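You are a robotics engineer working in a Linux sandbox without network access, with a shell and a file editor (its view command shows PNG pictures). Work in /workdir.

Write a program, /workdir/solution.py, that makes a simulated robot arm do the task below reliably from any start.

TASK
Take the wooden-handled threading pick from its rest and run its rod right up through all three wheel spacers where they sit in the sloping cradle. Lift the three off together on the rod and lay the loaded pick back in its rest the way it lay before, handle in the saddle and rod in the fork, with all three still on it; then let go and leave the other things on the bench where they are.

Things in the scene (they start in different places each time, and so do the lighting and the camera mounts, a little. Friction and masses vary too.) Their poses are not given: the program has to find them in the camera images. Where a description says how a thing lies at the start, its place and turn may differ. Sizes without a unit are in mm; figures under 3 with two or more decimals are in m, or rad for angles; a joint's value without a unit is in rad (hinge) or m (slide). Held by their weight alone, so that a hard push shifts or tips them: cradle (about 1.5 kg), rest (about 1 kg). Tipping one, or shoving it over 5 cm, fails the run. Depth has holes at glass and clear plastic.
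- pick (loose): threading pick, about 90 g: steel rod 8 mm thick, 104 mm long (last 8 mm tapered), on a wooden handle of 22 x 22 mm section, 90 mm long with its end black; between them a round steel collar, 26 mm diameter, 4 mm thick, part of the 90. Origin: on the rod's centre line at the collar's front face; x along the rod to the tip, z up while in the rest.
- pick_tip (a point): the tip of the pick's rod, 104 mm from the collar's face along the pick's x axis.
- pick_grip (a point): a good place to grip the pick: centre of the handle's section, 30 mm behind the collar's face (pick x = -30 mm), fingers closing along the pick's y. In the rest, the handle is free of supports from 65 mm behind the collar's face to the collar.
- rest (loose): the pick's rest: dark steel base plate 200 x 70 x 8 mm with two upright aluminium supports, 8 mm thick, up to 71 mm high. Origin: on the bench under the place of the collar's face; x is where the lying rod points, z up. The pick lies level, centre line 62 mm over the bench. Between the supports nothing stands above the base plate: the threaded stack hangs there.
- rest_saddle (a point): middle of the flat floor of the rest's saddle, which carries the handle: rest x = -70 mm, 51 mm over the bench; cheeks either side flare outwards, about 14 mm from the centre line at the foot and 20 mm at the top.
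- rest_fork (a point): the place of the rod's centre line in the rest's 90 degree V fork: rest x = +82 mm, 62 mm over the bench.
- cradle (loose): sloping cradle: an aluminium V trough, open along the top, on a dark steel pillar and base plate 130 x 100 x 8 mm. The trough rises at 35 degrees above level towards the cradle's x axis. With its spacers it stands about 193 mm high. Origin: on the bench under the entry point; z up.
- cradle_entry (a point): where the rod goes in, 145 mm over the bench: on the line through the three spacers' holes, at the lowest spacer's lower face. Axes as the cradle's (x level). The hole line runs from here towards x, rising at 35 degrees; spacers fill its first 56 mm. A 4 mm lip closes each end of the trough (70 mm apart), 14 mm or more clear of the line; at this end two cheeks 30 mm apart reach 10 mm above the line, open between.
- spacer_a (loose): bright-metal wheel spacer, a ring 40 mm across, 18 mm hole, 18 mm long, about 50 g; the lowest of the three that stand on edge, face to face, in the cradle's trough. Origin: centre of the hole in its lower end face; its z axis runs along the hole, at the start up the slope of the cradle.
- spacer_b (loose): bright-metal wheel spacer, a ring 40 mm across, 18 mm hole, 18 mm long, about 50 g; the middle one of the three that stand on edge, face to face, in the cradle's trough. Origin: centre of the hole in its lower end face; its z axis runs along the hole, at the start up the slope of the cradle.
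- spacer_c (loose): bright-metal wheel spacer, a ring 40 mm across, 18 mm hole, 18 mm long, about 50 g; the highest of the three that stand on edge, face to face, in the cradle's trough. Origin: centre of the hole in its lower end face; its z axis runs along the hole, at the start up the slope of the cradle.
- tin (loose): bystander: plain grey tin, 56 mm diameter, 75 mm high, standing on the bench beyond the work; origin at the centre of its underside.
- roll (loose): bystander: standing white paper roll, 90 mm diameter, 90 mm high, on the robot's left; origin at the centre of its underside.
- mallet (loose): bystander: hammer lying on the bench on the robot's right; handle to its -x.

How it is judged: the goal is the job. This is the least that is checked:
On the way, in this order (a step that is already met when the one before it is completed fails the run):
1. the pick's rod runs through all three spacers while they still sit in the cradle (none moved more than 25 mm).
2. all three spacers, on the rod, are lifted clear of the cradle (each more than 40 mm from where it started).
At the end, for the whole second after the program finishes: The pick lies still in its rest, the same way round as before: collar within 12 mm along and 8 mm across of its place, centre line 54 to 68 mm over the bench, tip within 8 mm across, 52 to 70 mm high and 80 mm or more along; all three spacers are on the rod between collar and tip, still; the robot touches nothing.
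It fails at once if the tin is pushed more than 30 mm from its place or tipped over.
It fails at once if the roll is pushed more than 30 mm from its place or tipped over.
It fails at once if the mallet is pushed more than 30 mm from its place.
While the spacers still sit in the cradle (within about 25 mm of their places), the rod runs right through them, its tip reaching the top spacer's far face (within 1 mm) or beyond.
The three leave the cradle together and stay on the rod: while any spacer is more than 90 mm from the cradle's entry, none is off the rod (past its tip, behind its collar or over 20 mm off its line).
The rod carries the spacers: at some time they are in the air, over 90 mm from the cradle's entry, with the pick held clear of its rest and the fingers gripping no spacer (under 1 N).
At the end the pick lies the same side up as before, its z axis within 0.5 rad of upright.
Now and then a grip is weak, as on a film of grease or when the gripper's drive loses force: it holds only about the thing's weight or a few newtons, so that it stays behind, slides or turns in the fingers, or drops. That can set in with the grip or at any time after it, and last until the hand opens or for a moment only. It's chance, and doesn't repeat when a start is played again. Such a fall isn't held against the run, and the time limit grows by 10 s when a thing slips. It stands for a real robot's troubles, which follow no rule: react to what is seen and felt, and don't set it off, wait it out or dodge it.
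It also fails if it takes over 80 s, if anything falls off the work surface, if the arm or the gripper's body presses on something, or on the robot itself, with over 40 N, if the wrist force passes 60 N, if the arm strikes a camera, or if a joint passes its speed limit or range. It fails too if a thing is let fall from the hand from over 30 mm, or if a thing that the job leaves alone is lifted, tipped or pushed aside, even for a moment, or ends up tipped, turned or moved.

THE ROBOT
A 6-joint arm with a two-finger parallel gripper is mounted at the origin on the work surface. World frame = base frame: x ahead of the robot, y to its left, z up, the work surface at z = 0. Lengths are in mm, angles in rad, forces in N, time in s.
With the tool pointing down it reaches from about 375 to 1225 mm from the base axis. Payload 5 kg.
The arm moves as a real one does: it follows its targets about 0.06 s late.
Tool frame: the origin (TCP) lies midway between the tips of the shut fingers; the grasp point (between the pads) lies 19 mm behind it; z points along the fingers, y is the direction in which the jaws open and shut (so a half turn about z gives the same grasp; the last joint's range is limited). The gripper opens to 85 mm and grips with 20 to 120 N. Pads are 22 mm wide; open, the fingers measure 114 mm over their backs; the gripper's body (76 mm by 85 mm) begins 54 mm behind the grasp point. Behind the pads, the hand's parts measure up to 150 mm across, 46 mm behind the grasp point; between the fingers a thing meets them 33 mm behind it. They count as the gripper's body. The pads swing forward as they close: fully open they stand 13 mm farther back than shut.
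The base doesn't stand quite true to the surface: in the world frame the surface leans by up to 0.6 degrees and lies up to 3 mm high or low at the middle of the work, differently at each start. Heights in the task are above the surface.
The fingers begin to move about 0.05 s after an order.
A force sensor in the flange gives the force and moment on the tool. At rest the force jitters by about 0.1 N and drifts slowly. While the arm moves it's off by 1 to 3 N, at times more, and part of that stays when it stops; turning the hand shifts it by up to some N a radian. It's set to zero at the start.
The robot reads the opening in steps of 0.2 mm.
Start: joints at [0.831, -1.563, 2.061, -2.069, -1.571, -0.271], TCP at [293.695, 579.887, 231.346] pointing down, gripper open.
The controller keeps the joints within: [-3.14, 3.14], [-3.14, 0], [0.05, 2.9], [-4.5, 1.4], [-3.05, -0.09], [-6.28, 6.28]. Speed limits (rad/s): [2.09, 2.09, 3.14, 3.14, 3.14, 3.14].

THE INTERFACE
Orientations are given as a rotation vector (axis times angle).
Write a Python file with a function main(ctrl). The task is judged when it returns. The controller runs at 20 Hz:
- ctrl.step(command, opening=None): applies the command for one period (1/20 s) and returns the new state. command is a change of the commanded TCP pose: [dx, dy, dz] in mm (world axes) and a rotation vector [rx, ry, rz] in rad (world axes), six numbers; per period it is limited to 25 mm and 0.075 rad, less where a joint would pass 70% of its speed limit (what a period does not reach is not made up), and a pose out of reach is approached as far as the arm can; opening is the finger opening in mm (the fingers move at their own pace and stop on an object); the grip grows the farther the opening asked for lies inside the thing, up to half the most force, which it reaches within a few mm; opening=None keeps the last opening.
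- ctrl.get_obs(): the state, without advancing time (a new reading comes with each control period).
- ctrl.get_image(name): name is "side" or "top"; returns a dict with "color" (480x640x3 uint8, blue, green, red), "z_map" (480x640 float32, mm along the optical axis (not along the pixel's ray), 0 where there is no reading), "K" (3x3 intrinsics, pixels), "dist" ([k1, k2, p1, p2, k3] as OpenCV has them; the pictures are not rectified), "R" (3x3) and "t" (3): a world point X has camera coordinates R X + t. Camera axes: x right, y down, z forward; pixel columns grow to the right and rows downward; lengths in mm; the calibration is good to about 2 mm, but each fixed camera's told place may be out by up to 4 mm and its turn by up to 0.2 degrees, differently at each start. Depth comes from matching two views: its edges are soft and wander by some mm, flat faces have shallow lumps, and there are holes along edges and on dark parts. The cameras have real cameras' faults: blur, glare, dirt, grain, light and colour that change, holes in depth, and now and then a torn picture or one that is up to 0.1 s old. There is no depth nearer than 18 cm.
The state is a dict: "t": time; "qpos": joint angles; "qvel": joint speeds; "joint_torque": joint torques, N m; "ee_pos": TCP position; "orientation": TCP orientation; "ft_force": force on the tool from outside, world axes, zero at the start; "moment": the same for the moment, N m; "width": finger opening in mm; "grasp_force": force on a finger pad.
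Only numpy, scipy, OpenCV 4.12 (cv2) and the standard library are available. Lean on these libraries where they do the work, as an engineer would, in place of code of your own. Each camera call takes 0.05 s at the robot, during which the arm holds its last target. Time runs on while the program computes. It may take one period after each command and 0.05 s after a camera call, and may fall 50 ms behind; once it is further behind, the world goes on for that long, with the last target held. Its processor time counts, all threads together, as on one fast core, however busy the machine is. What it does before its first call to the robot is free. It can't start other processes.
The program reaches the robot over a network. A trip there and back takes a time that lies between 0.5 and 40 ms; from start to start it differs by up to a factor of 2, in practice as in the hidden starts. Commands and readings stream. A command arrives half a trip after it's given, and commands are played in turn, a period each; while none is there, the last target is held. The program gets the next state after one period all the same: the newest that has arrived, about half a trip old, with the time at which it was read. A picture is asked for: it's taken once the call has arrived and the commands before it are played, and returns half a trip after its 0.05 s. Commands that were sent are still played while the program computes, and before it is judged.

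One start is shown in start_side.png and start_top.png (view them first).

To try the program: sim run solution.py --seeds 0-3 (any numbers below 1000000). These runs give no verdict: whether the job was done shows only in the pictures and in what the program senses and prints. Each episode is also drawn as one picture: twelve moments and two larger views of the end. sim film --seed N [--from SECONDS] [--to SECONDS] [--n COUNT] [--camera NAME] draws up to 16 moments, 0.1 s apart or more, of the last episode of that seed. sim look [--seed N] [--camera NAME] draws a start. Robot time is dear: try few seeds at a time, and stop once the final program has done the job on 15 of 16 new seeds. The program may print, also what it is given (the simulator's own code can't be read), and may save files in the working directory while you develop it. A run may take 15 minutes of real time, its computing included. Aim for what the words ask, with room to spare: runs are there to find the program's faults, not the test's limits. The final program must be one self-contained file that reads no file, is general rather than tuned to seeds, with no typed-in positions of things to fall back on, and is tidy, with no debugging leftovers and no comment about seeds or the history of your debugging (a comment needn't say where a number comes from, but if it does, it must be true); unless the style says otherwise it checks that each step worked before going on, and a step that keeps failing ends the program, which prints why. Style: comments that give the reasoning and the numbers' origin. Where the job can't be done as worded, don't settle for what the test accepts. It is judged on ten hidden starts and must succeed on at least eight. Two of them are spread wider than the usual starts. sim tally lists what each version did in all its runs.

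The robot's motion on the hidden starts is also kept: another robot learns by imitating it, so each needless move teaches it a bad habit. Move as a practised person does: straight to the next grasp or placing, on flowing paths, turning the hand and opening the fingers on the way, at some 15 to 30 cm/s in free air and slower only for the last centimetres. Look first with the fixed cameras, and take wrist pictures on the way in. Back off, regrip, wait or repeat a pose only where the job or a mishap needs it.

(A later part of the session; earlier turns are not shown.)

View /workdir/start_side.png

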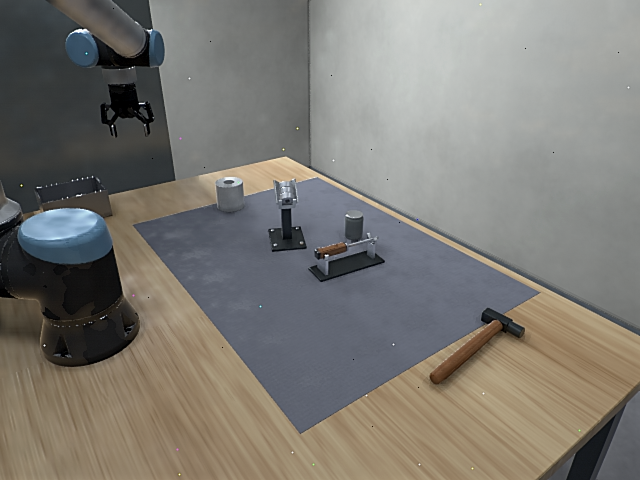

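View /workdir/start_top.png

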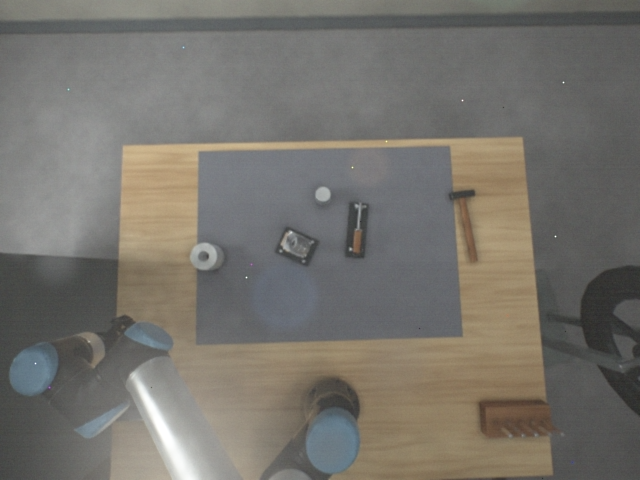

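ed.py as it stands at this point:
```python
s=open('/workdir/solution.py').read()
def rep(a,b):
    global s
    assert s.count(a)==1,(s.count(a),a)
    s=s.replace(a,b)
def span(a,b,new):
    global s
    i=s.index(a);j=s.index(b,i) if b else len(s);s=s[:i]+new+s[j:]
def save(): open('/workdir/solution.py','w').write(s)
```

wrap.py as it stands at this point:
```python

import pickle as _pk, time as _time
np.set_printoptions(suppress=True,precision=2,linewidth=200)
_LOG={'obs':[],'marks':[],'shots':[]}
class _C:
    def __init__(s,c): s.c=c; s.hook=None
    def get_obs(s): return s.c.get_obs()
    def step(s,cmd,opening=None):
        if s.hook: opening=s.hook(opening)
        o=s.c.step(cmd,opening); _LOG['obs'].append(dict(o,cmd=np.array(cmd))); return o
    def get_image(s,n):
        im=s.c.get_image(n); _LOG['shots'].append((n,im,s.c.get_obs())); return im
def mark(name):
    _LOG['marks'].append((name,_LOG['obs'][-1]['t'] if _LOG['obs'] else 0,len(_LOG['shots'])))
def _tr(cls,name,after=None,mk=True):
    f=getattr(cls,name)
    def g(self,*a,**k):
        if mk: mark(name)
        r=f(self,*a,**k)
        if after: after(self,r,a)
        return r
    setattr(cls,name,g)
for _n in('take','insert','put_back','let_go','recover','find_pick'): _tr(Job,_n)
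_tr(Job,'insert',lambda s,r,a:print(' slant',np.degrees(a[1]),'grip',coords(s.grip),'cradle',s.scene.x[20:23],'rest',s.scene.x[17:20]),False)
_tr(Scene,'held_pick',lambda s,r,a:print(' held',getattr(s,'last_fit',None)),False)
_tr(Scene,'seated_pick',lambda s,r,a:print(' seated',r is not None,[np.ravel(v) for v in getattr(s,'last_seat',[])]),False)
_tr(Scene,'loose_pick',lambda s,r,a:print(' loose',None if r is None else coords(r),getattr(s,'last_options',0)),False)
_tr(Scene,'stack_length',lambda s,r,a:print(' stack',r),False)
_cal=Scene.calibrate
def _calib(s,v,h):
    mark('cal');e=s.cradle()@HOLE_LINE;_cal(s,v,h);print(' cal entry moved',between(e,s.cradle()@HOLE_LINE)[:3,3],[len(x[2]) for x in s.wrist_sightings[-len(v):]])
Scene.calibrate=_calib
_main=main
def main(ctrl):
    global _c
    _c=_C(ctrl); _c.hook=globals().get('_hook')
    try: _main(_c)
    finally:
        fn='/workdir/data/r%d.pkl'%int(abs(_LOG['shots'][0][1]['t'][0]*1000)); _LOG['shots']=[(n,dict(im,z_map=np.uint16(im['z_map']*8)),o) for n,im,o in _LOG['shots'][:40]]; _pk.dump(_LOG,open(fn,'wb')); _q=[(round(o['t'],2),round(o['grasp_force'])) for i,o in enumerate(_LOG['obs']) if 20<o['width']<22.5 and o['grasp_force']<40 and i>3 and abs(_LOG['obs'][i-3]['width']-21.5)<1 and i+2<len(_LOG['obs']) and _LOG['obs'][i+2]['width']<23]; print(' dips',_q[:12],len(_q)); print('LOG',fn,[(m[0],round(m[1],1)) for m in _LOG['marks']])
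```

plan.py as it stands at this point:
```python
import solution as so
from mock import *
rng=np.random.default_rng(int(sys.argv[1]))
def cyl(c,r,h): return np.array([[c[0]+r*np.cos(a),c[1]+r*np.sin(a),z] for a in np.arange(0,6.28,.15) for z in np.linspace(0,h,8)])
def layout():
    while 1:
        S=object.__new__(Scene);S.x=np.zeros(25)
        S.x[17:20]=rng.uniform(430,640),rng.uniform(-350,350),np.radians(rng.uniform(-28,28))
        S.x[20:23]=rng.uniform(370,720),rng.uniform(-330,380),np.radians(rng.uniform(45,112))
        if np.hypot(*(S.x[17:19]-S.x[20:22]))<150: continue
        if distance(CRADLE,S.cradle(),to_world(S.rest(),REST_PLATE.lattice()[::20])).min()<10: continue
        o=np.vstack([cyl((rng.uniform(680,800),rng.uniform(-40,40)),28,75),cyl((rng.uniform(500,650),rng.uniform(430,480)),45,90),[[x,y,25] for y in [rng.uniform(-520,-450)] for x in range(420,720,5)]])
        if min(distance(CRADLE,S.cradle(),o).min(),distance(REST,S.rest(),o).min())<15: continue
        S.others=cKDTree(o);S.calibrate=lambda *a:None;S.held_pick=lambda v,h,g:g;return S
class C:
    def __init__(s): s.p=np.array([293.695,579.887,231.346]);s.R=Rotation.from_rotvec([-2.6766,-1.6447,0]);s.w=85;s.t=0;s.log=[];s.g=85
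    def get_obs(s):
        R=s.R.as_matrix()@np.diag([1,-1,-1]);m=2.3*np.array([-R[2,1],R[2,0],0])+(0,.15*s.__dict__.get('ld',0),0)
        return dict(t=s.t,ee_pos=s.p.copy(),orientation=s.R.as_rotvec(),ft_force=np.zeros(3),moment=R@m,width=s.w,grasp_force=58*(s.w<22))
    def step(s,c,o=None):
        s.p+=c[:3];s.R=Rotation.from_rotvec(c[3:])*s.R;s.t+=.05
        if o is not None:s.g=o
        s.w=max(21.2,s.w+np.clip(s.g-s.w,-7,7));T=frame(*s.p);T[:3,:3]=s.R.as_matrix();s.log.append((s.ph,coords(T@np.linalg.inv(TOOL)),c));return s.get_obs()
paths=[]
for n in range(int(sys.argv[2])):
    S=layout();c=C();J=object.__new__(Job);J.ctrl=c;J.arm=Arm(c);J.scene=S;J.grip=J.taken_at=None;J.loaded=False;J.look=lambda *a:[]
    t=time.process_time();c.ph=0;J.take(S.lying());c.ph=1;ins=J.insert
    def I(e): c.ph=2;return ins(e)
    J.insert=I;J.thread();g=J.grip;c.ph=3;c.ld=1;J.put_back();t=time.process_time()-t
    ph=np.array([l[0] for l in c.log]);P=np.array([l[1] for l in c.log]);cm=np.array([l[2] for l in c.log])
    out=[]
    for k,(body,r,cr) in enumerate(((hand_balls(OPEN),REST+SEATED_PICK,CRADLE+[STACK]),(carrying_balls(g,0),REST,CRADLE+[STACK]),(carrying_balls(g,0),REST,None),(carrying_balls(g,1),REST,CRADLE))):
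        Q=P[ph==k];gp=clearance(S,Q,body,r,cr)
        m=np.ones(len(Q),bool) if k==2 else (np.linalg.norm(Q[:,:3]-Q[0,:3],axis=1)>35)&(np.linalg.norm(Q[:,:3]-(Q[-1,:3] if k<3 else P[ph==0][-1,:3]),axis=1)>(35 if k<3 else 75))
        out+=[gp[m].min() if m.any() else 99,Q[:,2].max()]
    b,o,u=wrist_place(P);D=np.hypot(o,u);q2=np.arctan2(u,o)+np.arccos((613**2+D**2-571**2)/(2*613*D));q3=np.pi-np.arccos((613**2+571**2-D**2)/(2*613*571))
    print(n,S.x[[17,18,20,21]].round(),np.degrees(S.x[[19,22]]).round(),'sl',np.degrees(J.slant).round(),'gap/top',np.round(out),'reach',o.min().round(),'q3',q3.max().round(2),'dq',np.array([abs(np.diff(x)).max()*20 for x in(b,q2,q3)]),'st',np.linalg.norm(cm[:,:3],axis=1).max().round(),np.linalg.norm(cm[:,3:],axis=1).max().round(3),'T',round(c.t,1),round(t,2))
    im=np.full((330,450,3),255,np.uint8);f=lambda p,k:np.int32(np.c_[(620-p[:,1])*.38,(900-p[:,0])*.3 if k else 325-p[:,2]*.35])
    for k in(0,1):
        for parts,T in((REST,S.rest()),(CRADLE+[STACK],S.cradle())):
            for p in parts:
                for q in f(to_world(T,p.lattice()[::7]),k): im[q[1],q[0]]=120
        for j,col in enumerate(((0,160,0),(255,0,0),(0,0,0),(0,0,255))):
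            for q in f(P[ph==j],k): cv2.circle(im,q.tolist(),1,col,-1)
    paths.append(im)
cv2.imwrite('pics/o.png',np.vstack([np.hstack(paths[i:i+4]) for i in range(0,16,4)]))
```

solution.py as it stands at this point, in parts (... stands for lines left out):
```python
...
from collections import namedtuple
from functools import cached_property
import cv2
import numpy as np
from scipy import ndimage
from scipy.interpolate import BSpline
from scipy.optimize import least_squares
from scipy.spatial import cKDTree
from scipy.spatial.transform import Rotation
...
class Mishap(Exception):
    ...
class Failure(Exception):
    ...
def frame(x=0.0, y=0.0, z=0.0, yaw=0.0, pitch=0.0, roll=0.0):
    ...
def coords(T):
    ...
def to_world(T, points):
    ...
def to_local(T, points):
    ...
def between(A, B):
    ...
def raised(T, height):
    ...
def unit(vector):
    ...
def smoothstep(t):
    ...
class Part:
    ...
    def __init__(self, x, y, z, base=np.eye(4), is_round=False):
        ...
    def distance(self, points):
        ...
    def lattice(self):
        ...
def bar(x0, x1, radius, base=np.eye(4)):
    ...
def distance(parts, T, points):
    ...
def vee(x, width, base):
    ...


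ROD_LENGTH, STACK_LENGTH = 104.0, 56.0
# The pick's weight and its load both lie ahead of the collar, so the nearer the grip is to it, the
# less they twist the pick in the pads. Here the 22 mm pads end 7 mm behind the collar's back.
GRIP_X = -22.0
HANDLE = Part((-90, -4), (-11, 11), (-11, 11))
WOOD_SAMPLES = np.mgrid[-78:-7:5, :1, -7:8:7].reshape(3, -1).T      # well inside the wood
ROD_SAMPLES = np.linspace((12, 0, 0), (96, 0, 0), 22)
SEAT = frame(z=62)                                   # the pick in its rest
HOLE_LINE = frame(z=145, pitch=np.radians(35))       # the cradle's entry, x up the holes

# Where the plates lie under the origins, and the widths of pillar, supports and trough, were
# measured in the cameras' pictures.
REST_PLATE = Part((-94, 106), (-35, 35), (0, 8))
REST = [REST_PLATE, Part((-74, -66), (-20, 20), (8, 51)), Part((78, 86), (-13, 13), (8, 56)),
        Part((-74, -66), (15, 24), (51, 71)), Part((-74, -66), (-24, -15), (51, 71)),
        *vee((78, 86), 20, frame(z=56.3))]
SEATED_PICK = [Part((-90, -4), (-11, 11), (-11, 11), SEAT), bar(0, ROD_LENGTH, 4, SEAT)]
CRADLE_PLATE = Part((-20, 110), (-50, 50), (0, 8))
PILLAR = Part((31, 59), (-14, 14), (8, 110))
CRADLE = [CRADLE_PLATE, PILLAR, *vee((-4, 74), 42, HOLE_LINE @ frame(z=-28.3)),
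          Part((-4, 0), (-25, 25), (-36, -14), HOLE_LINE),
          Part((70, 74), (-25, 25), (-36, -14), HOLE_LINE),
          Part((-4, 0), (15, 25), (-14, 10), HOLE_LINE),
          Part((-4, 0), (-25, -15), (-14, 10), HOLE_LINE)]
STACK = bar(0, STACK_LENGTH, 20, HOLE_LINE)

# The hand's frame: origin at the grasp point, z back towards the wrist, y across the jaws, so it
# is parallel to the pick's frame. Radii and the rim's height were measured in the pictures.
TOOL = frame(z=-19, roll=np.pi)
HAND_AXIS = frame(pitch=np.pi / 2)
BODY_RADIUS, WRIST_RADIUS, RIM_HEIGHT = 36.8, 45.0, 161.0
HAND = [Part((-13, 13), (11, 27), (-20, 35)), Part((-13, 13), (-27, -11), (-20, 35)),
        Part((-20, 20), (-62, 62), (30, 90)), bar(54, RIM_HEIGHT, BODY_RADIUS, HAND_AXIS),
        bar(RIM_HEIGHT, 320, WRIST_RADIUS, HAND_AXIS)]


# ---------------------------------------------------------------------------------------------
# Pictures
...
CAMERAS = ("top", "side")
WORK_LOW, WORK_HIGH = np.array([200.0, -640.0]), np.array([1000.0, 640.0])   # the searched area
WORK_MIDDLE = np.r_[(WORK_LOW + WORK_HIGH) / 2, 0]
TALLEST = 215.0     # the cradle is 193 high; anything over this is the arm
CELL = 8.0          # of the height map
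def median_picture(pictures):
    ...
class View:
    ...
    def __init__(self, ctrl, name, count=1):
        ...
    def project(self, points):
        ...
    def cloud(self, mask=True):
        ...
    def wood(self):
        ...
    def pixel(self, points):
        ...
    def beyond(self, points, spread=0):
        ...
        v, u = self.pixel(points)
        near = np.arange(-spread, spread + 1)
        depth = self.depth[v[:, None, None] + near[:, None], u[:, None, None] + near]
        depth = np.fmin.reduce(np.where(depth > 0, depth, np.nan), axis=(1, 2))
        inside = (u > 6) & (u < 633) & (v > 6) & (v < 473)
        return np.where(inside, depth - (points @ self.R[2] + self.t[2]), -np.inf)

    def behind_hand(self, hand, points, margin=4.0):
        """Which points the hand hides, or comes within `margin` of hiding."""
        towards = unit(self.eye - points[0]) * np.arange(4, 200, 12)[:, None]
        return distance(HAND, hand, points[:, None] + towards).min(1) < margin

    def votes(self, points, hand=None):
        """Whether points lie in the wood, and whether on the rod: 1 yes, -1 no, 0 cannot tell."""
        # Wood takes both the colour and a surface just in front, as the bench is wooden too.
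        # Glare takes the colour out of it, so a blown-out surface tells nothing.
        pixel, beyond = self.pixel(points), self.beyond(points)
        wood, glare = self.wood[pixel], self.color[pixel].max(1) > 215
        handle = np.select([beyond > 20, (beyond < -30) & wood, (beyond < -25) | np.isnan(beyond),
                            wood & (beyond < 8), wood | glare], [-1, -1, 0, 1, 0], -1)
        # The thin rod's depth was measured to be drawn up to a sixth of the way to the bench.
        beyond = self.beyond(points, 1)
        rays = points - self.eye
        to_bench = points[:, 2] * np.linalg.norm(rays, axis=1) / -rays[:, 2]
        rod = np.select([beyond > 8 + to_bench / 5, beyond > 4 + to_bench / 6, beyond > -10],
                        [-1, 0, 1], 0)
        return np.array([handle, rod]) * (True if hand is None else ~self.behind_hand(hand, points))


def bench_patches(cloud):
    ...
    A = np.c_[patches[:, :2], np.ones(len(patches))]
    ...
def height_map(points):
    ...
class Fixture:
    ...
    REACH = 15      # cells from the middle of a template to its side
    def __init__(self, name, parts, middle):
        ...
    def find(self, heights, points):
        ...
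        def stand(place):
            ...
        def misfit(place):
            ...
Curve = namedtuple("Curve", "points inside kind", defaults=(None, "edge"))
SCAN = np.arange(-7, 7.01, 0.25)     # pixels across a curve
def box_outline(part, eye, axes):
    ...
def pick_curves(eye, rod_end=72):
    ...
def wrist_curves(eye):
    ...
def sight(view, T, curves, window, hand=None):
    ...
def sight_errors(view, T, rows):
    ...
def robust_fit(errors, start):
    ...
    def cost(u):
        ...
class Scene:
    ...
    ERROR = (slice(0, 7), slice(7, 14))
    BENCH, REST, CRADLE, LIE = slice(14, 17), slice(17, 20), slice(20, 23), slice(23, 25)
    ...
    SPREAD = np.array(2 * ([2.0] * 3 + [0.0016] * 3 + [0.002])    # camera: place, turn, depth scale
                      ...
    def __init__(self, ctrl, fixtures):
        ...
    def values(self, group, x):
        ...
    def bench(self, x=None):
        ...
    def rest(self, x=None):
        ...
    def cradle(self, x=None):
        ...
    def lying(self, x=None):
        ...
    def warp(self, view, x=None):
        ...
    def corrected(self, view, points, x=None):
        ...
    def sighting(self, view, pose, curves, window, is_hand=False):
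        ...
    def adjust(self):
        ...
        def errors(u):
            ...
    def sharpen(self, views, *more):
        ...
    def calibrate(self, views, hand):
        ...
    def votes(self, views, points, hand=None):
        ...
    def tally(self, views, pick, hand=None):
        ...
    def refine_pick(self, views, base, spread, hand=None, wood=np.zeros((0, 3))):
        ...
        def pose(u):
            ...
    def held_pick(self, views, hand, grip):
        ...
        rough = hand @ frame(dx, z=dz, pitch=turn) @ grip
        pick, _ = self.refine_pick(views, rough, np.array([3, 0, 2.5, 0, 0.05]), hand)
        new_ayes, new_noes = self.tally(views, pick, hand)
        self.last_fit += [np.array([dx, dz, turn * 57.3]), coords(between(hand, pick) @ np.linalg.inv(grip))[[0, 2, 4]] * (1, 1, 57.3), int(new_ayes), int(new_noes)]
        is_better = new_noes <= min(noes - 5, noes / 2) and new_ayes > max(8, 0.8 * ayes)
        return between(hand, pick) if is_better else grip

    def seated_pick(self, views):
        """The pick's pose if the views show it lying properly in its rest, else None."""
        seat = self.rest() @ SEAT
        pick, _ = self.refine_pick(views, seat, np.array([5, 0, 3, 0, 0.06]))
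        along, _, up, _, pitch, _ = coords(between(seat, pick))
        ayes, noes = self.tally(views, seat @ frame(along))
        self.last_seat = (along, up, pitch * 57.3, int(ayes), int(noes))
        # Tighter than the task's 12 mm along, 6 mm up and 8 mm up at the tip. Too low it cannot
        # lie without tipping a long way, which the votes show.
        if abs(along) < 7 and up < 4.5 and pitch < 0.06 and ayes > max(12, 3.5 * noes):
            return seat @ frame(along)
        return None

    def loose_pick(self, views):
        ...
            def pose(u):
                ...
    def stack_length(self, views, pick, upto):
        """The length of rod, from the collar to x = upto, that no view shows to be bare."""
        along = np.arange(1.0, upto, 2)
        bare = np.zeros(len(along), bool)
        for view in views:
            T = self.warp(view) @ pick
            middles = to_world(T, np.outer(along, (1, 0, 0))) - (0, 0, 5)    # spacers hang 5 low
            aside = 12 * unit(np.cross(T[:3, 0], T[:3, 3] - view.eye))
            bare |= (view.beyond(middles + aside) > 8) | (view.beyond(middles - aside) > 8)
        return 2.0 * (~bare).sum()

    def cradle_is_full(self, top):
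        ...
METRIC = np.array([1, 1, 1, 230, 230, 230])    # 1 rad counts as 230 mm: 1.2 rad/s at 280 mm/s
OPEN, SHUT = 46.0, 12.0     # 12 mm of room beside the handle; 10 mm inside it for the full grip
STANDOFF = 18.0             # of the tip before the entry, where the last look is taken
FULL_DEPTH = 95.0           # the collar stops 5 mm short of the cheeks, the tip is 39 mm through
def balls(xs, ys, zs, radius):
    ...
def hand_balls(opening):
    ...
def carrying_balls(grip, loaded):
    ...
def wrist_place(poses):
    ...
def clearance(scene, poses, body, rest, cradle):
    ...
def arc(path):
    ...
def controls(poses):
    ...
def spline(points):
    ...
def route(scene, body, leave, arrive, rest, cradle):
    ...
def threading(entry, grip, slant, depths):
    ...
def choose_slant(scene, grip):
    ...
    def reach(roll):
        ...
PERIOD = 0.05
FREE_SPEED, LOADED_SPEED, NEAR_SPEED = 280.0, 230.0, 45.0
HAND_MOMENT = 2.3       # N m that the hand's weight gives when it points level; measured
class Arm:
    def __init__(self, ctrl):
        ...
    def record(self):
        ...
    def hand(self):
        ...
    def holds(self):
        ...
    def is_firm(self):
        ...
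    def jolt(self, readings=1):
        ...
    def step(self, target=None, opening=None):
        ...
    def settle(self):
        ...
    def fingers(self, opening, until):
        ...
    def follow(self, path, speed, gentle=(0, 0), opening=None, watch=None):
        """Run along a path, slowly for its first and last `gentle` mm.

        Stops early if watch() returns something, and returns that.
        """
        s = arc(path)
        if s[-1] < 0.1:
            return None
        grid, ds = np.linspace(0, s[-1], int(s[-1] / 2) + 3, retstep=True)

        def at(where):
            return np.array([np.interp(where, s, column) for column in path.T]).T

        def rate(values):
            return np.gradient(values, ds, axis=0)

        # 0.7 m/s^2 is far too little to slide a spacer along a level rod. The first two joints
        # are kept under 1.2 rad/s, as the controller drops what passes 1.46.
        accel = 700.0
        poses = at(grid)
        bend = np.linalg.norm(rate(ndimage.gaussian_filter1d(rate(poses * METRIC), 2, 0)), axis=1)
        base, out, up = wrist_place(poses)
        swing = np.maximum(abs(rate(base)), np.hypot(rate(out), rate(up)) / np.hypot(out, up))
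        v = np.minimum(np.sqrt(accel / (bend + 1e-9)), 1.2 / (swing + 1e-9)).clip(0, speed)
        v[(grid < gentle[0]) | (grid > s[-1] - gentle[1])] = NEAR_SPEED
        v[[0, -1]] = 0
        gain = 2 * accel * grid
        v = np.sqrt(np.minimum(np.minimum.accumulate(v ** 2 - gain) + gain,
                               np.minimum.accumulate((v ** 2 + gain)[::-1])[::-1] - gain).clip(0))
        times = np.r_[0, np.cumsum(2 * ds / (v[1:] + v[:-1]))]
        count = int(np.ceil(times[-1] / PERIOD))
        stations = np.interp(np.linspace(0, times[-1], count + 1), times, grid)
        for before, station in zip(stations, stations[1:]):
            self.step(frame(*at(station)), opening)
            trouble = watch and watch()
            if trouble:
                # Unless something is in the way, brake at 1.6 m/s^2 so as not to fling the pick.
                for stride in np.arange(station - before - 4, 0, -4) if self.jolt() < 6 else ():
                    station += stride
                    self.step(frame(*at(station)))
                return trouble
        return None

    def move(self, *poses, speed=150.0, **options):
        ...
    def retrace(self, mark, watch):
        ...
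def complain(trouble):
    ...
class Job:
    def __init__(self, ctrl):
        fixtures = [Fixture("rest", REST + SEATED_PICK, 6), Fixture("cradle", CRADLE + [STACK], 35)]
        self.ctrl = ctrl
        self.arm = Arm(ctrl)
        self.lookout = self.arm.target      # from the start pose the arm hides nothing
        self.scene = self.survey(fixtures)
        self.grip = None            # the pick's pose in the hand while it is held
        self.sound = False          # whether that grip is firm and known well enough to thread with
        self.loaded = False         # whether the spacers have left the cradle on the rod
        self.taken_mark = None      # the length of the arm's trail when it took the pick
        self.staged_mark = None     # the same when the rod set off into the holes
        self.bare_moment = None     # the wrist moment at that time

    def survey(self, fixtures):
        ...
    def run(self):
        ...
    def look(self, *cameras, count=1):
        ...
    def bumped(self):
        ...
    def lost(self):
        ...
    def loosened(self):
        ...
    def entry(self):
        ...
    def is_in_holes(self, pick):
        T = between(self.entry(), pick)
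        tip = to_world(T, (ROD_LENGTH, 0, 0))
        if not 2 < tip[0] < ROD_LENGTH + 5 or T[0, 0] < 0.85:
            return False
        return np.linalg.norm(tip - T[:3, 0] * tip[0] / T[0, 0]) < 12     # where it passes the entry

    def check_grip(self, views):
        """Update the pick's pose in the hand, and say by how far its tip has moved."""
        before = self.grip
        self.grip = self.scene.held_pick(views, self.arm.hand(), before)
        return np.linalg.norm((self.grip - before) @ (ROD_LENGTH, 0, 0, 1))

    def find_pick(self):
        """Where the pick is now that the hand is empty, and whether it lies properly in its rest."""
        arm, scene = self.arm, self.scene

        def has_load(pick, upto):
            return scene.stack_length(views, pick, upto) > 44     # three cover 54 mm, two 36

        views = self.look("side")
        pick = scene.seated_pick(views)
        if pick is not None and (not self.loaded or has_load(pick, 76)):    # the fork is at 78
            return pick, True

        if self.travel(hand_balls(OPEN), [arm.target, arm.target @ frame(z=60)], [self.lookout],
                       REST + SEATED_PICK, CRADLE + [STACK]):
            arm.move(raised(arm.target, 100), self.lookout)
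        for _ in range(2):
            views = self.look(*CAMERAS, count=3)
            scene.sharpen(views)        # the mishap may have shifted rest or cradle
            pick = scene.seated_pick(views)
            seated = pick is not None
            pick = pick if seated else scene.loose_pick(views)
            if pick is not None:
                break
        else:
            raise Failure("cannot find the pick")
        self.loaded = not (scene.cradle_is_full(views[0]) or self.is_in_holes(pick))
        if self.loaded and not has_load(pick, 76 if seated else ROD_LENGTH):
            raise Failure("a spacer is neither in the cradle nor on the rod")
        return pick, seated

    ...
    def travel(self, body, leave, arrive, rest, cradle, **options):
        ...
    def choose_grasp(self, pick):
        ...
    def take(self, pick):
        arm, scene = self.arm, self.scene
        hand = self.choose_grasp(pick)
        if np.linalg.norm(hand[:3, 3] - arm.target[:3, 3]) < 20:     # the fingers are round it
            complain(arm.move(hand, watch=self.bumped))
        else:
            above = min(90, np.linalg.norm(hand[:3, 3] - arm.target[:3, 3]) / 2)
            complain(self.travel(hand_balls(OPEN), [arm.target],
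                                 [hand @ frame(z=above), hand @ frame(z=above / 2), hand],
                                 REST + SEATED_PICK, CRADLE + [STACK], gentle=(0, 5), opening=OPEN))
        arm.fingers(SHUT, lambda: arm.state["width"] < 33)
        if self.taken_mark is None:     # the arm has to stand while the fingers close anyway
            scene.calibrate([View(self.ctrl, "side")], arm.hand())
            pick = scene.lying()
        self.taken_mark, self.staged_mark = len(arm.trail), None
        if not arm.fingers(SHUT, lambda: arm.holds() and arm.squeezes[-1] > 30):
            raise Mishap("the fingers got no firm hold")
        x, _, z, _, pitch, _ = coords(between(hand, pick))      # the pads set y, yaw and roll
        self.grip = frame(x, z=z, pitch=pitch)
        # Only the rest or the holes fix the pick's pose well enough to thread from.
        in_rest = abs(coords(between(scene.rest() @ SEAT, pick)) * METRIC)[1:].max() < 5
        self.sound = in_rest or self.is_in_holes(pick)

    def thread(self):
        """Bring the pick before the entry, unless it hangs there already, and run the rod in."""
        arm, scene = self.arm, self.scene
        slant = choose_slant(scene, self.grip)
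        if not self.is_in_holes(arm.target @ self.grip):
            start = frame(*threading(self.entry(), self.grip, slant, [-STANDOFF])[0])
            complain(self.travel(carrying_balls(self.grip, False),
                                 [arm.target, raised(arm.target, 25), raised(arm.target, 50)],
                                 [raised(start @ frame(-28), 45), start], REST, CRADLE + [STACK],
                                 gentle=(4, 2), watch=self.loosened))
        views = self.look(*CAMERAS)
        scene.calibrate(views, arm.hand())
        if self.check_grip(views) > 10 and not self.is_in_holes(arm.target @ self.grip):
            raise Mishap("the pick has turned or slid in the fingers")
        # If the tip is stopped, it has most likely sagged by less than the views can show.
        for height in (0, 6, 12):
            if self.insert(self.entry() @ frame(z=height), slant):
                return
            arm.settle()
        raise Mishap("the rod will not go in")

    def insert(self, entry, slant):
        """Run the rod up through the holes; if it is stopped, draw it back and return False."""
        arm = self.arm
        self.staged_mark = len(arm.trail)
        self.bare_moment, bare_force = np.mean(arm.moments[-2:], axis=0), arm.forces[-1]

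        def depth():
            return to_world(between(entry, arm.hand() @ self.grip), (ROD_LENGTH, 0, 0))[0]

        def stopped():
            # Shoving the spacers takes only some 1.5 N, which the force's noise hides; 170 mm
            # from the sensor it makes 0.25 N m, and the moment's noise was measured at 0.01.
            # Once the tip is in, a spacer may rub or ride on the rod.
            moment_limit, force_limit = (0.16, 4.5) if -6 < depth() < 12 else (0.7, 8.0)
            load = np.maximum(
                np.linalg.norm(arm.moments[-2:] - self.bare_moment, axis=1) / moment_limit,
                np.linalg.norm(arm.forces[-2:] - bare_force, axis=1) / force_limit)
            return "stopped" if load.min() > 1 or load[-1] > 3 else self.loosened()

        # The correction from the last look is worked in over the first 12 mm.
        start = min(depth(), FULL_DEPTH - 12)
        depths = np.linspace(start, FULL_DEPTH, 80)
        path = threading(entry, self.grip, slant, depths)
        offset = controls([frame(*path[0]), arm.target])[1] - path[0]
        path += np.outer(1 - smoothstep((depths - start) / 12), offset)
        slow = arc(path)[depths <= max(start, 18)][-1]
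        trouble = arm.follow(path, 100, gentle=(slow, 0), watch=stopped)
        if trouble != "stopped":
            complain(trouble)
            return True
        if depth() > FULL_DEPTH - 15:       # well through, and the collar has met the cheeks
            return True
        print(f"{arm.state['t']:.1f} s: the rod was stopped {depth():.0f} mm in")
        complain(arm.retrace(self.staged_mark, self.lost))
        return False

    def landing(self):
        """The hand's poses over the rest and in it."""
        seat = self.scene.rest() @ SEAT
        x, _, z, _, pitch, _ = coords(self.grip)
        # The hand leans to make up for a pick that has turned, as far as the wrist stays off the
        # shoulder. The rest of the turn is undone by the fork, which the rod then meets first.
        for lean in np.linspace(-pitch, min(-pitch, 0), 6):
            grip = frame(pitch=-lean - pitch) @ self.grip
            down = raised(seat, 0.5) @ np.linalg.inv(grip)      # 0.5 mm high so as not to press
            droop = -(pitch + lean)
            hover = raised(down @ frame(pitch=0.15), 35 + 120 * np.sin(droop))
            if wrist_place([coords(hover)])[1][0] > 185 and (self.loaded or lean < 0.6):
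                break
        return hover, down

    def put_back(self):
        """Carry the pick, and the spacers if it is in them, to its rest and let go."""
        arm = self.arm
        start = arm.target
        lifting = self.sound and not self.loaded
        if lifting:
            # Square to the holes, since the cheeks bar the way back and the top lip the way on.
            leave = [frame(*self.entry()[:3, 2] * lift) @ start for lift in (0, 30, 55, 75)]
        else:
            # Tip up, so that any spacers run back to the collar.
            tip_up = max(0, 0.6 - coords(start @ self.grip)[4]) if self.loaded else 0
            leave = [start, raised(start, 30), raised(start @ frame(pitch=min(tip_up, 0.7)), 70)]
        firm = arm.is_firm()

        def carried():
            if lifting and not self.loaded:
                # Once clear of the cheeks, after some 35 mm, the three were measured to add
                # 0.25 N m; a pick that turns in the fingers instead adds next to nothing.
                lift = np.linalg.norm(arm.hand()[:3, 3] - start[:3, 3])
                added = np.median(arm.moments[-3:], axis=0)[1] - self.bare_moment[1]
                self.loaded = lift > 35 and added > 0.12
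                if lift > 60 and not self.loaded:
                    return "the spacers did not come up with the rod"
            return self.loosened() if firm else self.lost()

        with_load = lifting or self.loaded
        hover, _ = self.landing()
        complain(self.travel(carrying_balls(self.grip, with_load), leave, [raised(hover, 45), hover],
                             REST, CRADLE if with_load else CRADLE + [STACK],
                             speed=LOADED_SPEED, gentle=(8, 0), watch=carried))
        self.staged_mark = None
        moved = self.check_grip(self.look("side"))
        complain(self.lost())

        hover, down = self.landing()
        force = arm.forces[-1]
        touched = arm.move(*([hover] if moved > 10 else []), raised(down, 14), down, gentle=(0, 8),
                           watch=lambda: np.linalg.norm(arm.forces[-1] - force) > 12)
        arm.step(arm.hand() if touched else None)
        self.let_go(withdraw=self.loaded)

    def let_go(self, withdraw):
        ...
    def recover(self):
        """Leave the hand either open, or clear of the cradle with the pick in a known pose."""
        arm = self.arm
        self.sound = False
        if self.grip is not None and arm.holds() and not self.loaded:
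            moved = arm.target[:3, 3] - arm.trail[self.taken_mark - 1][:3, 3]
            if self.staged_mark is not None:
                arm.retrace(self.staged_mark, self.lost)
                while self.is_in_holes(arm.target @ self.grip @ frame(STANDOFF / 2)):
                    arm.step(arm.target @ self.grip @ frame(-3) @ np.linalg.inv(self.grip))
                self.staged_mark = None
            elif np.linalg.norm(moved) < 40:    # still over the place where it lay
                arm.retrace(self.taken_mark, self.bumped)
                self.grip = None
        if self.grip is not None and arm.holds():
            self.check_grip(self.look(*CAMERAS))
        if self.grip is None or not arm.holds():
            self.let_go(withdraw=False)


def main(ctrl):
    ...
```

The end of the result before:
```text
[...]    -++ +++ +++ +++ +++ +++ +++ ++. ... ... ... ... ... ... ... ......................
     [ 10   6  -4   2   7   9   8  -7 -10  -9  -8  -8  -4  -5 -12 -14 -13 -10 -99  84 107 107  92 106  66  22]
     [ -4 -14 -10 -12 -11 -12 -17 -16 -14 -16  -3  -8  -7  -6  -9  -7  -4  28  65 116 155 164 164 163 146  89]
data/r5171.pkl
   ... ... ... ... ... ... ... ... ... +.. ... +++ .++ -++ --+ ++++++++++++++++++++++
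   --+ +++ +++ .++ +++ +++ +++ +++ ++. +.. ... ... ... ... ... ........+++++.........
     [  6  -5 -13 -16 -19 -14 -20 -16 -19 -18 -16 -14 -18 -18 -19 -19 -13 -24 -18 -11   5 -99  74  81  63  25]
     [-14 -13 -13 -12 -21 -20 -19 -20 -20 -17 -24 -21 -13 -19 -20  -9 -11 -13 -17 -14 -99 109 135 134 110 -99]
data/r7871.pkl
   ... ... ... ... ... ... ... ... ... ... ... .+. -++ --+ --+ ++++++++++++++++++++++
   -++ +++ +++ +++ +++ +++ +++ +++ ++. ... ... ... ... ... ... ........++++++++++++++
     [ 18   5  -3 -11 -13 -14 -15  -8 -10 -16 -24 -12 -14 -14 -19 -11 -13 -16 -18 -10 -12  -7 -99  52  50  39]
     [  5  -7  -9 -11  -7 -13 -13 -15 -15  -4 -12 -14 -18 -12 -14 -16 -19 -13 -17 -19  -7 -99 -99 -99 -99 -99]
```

```bash
cd /workdir; python3 - <<'E'
from ed import *
rep("np.mgrid[-78:-7:5, :1, -7:8:7].reshape(3, -1).T      # well inside the wood","np.mgrid[-73:-12:4, :1, -7:8:7].reshape(3, -1).T     # well inside the wood")
rep("Part((-13, 13), (11, 27), (-20, 35)), Part((-13, 13), (-27, -11), (-20, 35))","Part((-13, 13), (11, 36), (-20, 35)), Part((-13, 13), (-36, -11), (-20, 35))")
rep('''        beyond = self.beyond(points, 1)
        rays = points - self.eye
        to_bench = points[:, 2] * np.linalg.norm(rays, axis=1) / -rays[:, 2]
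''','''        beyond, to_bench = self.beyond(points, 1), self.to_bench(points)
''')
rep('''    def behind_hand(''','''    def to_bench(self, points):
        """How far behind each point the bench lies."""
        rays = points - self.eye
        return points[:, 2] * np.linalg.norm(rays, axis=1) / -rays[:, 2]

    def behind_hand(''')
rep('''            bare |= (view.beyond(middles + aside) > 8) | (view.beyond(middles - aside) > 8)
''','''            for flank in (middles + aside, middles - aside):
                bare |= view.beyond(flank) > 3 + view.to_bench(flank) / 5
''')
rep("def seated_pick(self, views):","def seated_pick(self, views, hand=None):")
rep("np.array([5, 0, 3, 0, 0.06]))","np.array([5, 0, 3, 0, 0.06]), hand)")
rep("self.tally(views, seat @ frame(along))","self.tally(views, seat @ frame(along), hand)")
rep('''        views = self.look("side")
        pick = scene.seated_pick(views)''','''        views = self.look("side")
        pick = scene.seated_pick(views, arm.hand())''')
rep("np.sqrt(accel / (bend + 1e-9))","np.sqrt(1000 / (bend + 1e-9))")
rep('''        # 0.7 m/s^2 is far too little to slide a spacer along a level rod. The first two joints
        # are kept under 1.2 rad/s, as the controller drops what passes 1.46.
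        accel = 700.0
''','''        # 0.7 m/s^2 along the path and 1 m/s^2 in bends are too little to slide a spacer on a level
        # rod. The first two joints are kept under 1.2 rad/s; the controller drops what passes 1.46.
''')
rep("gain = 2 * accel * grid","gain = 2 * 700 * grid")
rep("for lift in (0, 30, 55, 75)]","for lift in (0, 25, 50, 66, 80)]")
rep("if lift > 60 and","if lift > 56 and")
# calibration keeps the grip consistent
rep('''        self.staged_mark = None     # the same when the rod set off into the holes
        self.bare_moment = None     # the wrist moment at that time
''','''        self.slant = None           # the way into the holes, from the stand-off until lifted clear
        self.bare_moment = None     # the wrist moment before the rod went in
''')
rep('''    def check_grip(self, views):''','''    def set_grip(self, pick):
        """Note the pose in the hand of a pick that lay at `pick`; the pads set y, yaw and roll."""
        x, _, z, _, pitch, _ = coords(between(self.arm.trail[self.taken_mark - 1], pick))
        self.grip = frame(x, z=z, pitch=pitch)

    def calibrate(self, views):
        """Correct the cameras, and with them the belief of where the pick lay when it was taken."""
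        lay = between(self.scene.rest(), self.arm.trail[self.taken_mark - 1] @ self.grip)
        self.scene.calibrate(views, self.arm.hand())
        self.set_grip(self.scene.rest() @ lay)

    def check_grip(self, views):''')
span("        if self.taken_mark is None:     #","        # Only the rest or",'''        first, self.taken_mark = self.taken_mark is None, len(arm.trail)
        self.set_grip(pick)
        # Only the rest or the holes fix the pick's pose well enough to thread from.
        in_rest = abs(coords(between(scene.rest() @ SEAT, pick)) * METRIC)[1:].max() < 5
        self.sound = in_rest or self.is_in_holes(pick)
        if first:       # the arm has to stand while the fingers close anyway
            self.calibrate([View(self.ctrl, "side")])
        if not arm.fingers(SHUT, lambda: arm.holds() and arm.squeezes[-1] > 30):
            raise Mishap("the fingers got no firm hold")

@@''')
span("@@","    def landing(",'''    def thread(self):
        """Bring the pick before the entry, unless it hangs there already, and run the rod in."""
        arm = self.arm
        slant = choose_slant(self.scene, self.grip)
        if not self.is_in_holes(arm.target @ self.grip):
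            start = frame(*threading(self.entry(), self.grip, slant, [-STANDOFF])[0])
            complain(self.travel(carrying_balls(self.grip, False),
                                 [arm.target, raised(arm.target, 25), raised(arm.target, 50)],
                                 [raised(start @ frame(-28), 45), start], REST, CRADLE + [STACK],
                                 gentle=(4, 2), watch=self.loosened))
        views = self.look(*CAMERAS)
        self.calibrate(views)
        if self.check_grip(views) > 10 and not self.is_in_holes(arm.target @ self.grip):
            raise Mishap("the pick has turned or slid in the fingers")
        self.slant = slant
        # If the tip is stopped, it has most likely sagged by less than the views can show.
        for height in (0, 6, 12):
            if self.insert(self.entry() @ frame(z=height)):
                return
            arm.settle()
        raise Mishap("the rod will not go in")

    def depth(self):
        """How far the held pick's tip has passed the entry."""
        return to_world(between(self.entry(), self.arm.hand() @ self.grip), (ROD_LENGTH, 0, 0))[0]

    def slide(self, entry, goal, watch):
        """Run the tip along the holes' line to the depth `goal`, joining it in the first 10 mm."""
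        depths = np.linspace(self.depth(), goal, 80)
        path = threading(entry, self.grip, self.slant, depths)
        offset = controls([frame(*path[0]), self.arm.target])[1] - path[0]
        joining = np.clip(abs(goal - depths[0]), 0.1, 10)
        path += np.outer(1 - smoothstep(abs(depths - depths[0]) / joining), offset)
        slow = arc(path)[np.argmax(depths > 18)]        # until the taper is well inside
        return self.arm.follow(path, 100, gentle=(slow, 0), watch=watch)

    def insert(self, entry):
        """Run the rod up through the holes; if it is stopped, draw it back and return False."""
        arm = self.arm
        self.bare_moment, bare_force = np.mean(arm.moments[-2:], axis=0), arm.forces[-1]
        from_outside = self.depth() < 0

        def stopped():
            # Shoving the spacers takes only some 1.5 N, which the force's noise hides; 170 mm
            # from the sensor it makes 0.25 N m, and the moment's noise was measured at 0.01.
            # Once the tip is in, a spacer may rub or ride on the rod.
            entering = from_outside and -6 < self.depth() < 12
            moment_limit, force_limit = (0.16, 4.5) if entering else (0.7, 8.0)
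            load = np.maximum(
                np.linalg.norm(arm.moments[-2:] - self.bare_moment, axis=1) / moment_limit,
                np.linalg.norm(arm.forces[-2:] - bare_force, axis=1) / force_limit)
            return "stopped" if load.min() > 1 or load[-1] > 3 else self.loosened()

        trouble = self.slide(entry, FULL_DEPTH, stopped)
        if trouble != "stopped":
            complain(trouble)
        elif self.depth() < FULL_DEPTH - 15:        # later it is only the collar at the cheeks
            print(f"{arm.state['t']:.1f} s: the rod was stopped {self.depth():.0f} mm in")
            complain(self.slide(entry, -STANDOFF, self.lost))
            return False
        if not from_outside:        # at the start of this the pick still leaned on something
            arm.settle()
            self.bare_moment = arm.moments[-1]
        return True

''')
rep("        self.staged_mark = None\n        moved","        moved")
span("        if self.grip is not None and arm.holds() and not self.loaded:","        if self.grip is not None and arm.holds():\n            self.check",'''        if self.grip is not None and arm.holds() and not self.loaded:
            moved = arm.target[:3, 3] - arm.trail[self.taken_mark - 1][:3, 3]
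            if self.slant is not None:
                self.slide(self.entry(), -STANDOFF, self.lost)
            elif np.linalg.norm(moved) < 40:        # still over the place where it lay
                arm.retrace(self.taken_mark, self.bumped)
                self.grip = None
        self.slant = None
''')
rep("        complain(self.lost())\n\n        hover","        self.slant = None\n        complain(self.lost())\n\n        hover")
save()
w=open('wrap.py').read().replace("np.degrees(a[1])","np.degrees(s.slant)")
open('wrap.py','w').write(w)
E
cat > inj.py <<'E'
_S={'t0':None,'done':False,'last':None}
def _hook(opening):
    phase,delay,dur,val=_INJ
    if opening is not None:_S['last']=opening
    if _S['done'] or not _LOG['obs']: return opening
    t=_LOG['obs'][-1]['t'];m=[x for x in _LOG['marks'] if x[0]==phase]
    if not m or t<m[0][1]+delay: return opening
    if _S['t0'] is None: _S['t0']=t;print(' INJECT',_INJ,t)
    if t>_S['t0']+dur or (opening or 0)>30: _S['done']=True;return _S['last']
    return val
E
cat > go.sh <<'E'
#!/bin/bash
# go.sh seed "phase,delay,dur,opening"
(cat solution.py wrap.py inj.py; echo "_INJ=($2)") > dev_$1.py; sim run dev_$1.py --seeds $1 2>&1 | grep -v "cal entry\|slant\|^1 run\|printed:" | sed 's/np.float64//g; s/array//g' | cut -c1-400
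E
chmod +x go.sh; sed -i 's/J.grip=J.taken_at=None/J.grip=J.taken_mark=J.slant=None/; s/J.look=lambda \*a:\[\]/J.look=lambda *a:J.arm.settle();so.View=lambda *a:None/' plan.py; export OPENBLAS_NUM_THREADS=1; python3 plan.py 1 16 | cut -c1-200 | head -4
./go.sh 40 "'cal',1.2,99,22.03" > o1 & ./go.sh 41 "'cal',1.6,99,23" > o2 & ./go.sh 42 "'cal',1.0,0.12,22.1" > o3 & wait; cat o1 o2 o3
```

```text
seed 40: ran (34.89 s, 2.17 s of it while the program computed)
  peaks (forces smoothed over 0.04 s; joint_speed as a share of its limit): {'wrist_N': 4.55, 'joint_speed': 0.3}
     INJECT ('cal', 1.2, 99, 22.03) 6.6083
    7.0 s: the grip went weak
     held [0, 48, ([  6.26,   7.19, -57.31]), ([  4.43,   7.71, -58.04]), 0, 26]
     held [0, 46, ([  0.85,  -1.6 , -62.86]), ([  1.73,  -1.14, -62.8 ]), 4, 14]
     seated False [([-0.73]), ([-1.02]), ([-0.97]), ([6]), ([38])]
     seated False [([-0.01]), ([0.51]), ([0.52]), ([9]), ([131])]
     loose [531.75 -23.62  14.31   0.66  -0.1    0.  ] [(0.17550949466096677), (2.130404391380625), 91, 16]
     held [48, 0]
     seated True [([-0.78]), ([1.36]), ([0.57]), ([45]), ([0])]
     held [54, 0]
     held [38, 0]
     seated True [([-0.76]), ([1.7]), ([0.24]), ([51]), ([0])]
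     stack 64.0
    Done: the pick lies in its rest with the three spacers on its rod.
     dips [(6.71, 33), (6.76, 0), (6.81, 0), (6.86, 0), (6.91, 0), (6.96, 0), (7.01, 0), (7.06, 0), (7.11, 0), (7.16, 0), (7.61, 0), (7.66, 0)] 68
    LOG /workdir/data/r17920.pkl [('take', 0), ('cal', 5.4), ('recover', 7.0), ('put_back', 7.2), ('let_go', 10.6), ('find_pick', 10.8), ('take', 14.8), ('put_back', 19.7), ('let_go', 22.7), ('find_pick', 23.0), ('take', 23.1), ('cal', 26.3), ('insert', 26.3), ('put_back', 28.2), ('let_go', 32.3), ('find_pick', 33.2)]
seed 40 drawn, picture: /workdir/pics/film_23_40.png
seed 41: ran (70.42 s, 2.42 s of it while the program computed)
  peaks (forces smoothed over 0.04 s; joint_speed as a share of its limit): {'wrist_N': 8.31, 'joint_speed': 0.42}
     INJECT ('cal', 1.6, 99, 23) 5.7333
    6.1 s: the grip went weak
     held [0, 69, ([ 13.09,  11.17, -46.96]), ([ 11.7 ,   9.81, -46.94]), 0, 37]
     held [0, 43, ([  3.48,   0.22, -62.26]), ([  4.1 ,   0.56, -61.24]), 2, 16]
     seated False [([0.65]), ([-0.32]), ([-1.06]), ([5]), ([33])]
     seated False [([-3.79]), ([-2.02]), ([-2.1]), ([6]), ([126])]
     loose [550.1   82.66  13.51   0.65  -0.1   -0.  ] [(0.17735428091504668), (1.7004570235352028), 88, 22]
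     held [25, 2]
     seated True [([0.58]), ([-2.48]), ([-0.79]), ([33]), ([1])]
     held [65, 7]
    25.7 s: the rod was stopped -4 mm in
    26.7 s: the rod was stopped -6 mm in
    27.6 s: the rod was stopped -6 mm in
    28.1 s: the rod will not go in
     held [66, 9]
     held [28, 18, ([-4.1 , -0.03,  5.68]), ([-0.41, -0.17,  3.73]), 30, 2]
     seated True [([-1.13]), ([1.7]), ([1.15]), ([39]), ([1])]
     held [72, 2]
    39.3 s: the rod was stopped -4 mm in
    40.2 s: the rod was stopped -6 mm in
    41.2 s: the rod was stopped -6 mm in
    41.7 s: the rod will not go in
     held [78, 1]
     held [36, 2]
     seated True [([-0.43]), ([2.17]), ([0.97]), ([41]), ([2])]
     held [75, 1]
    52.5 s: the rod was stopped -4 mm in
    53.5 s: the rod was stopped -6 mm in
    54.4 s: the rod was stopped -6 mm in
    54.9 s: the rod will not go in
     held [72, 2]
     held [40, 0]
     seated True [([-0.12]), ([-1.16]), ([-1.28]), ([42]), ([1])]
     held [69, 1]
    65.7 s: the rod was stopped -4 mm in
    66.8 s: the rod was stopped 1 mm in
    67.8 s: the rod was stopped -6 mm in
    68.3 s: the rod will not go in
     held [68, 1]
    Stopped: ten tries went wrong.
     dips [] 0
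    LOG /workdir/data/r4860.pkl [('take', 0), ('cal', 4.1), ('recover', 6.1), ('put_back', 6.2), ('let_go', 10.1), ('find_pick', 10.3), ('take', 12.9), ('put_back', 17.1), ('let_go', 20.2), ('find_pick', 20.4), ('take', 20.5), ('cal', 25.0), ('insert', 25.0), ('insert', 26.2), ('insert', 27.2), ('recover', 28.1), ('put_back', 28.5), ('let_go', 33.9), ('find_pick', 34.1), ('take', 34.3), ('cal', 38
seed 41 drawn, picture: /workdir/pics/film_22_41.png
seed 42: ran (24.83 s, 1.9 s of it while the program computed)
  peaks (forces smoothed over 0.04 s; joint_speed as a share of its limit): {'wrist_N': 12.83, 'joint_speed': 0.38}
     INJECT ('cal', 1.0, 0.12, 22.1) 5.2083
    5.6 s: the grip went weak
     held [58, 0]
     held [38, 4]
     seated True [([-2.48]), ([2.86]), ([1.13]), ([49]), ([0])]
     held [73, 8]
    14.4 s: the rod was stopped 1 mm in
     held [30, 11, ([ 1.13, -0.71, -5.56]), ([-0.65, -0.68, -4.35]), 39, 1]
     seated True [([-0.25]), ([2.32]), ([0.82]), ([52]), ([2])]
     stack 76.0
    Done: the pick lies in its rest with the three spacers on its rod.
     dips [(5.31, 8), (5.36, 3), (5.41, 3), (9.88, 15)] 4
    LOG /workdir/data/r36175.pkl [('take', 0), ('cal', 4.2), ('recover', 5.6), ('put_back', 5.7), ('let_go', 8.7), ('find_pick', 8.9), ('take', 9.1), ('cal', 13.5), ('insert', 13.5), ('insert', 15.0), ('put_back', 16.8), ('let_go', 22.3), ('find_pick', 23.2)]
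seed 42 drawn, picture: /workdir/pics/film_24_42.png
AttributeError: 'NoneType' object has no attribute 'degrees'

The above exception was the direct cause of the following exception:

Traceback (most recent call last):
  File "/workdir/plan.py", line 37, in <module>
    print(n,S.x[[17,18,20,21]].round(),np.degrees(S.x[[19,22]]).round(),'sl',np.degrees(J.slant).round(),'gap/top',np.round(out),'reach',o.min().round(),'q3',q3.max().round(2),'dq',np.array([abs(np.diff(x)).max()*20 for x in(b,q2,q3)]),'st',np.linalg.norm(cm[:,:3],axis=1).max().round(),np.linalg.norm(cm[:,3:],axis=1).max().round(3),'T',round(c.t,1),round(t,2))
                                                                             ~~~~~~~~~~^^^^^^^^^
TypeError: loop of ufunc does not support argument 0 of type NoneType which has no callable degrees method
```

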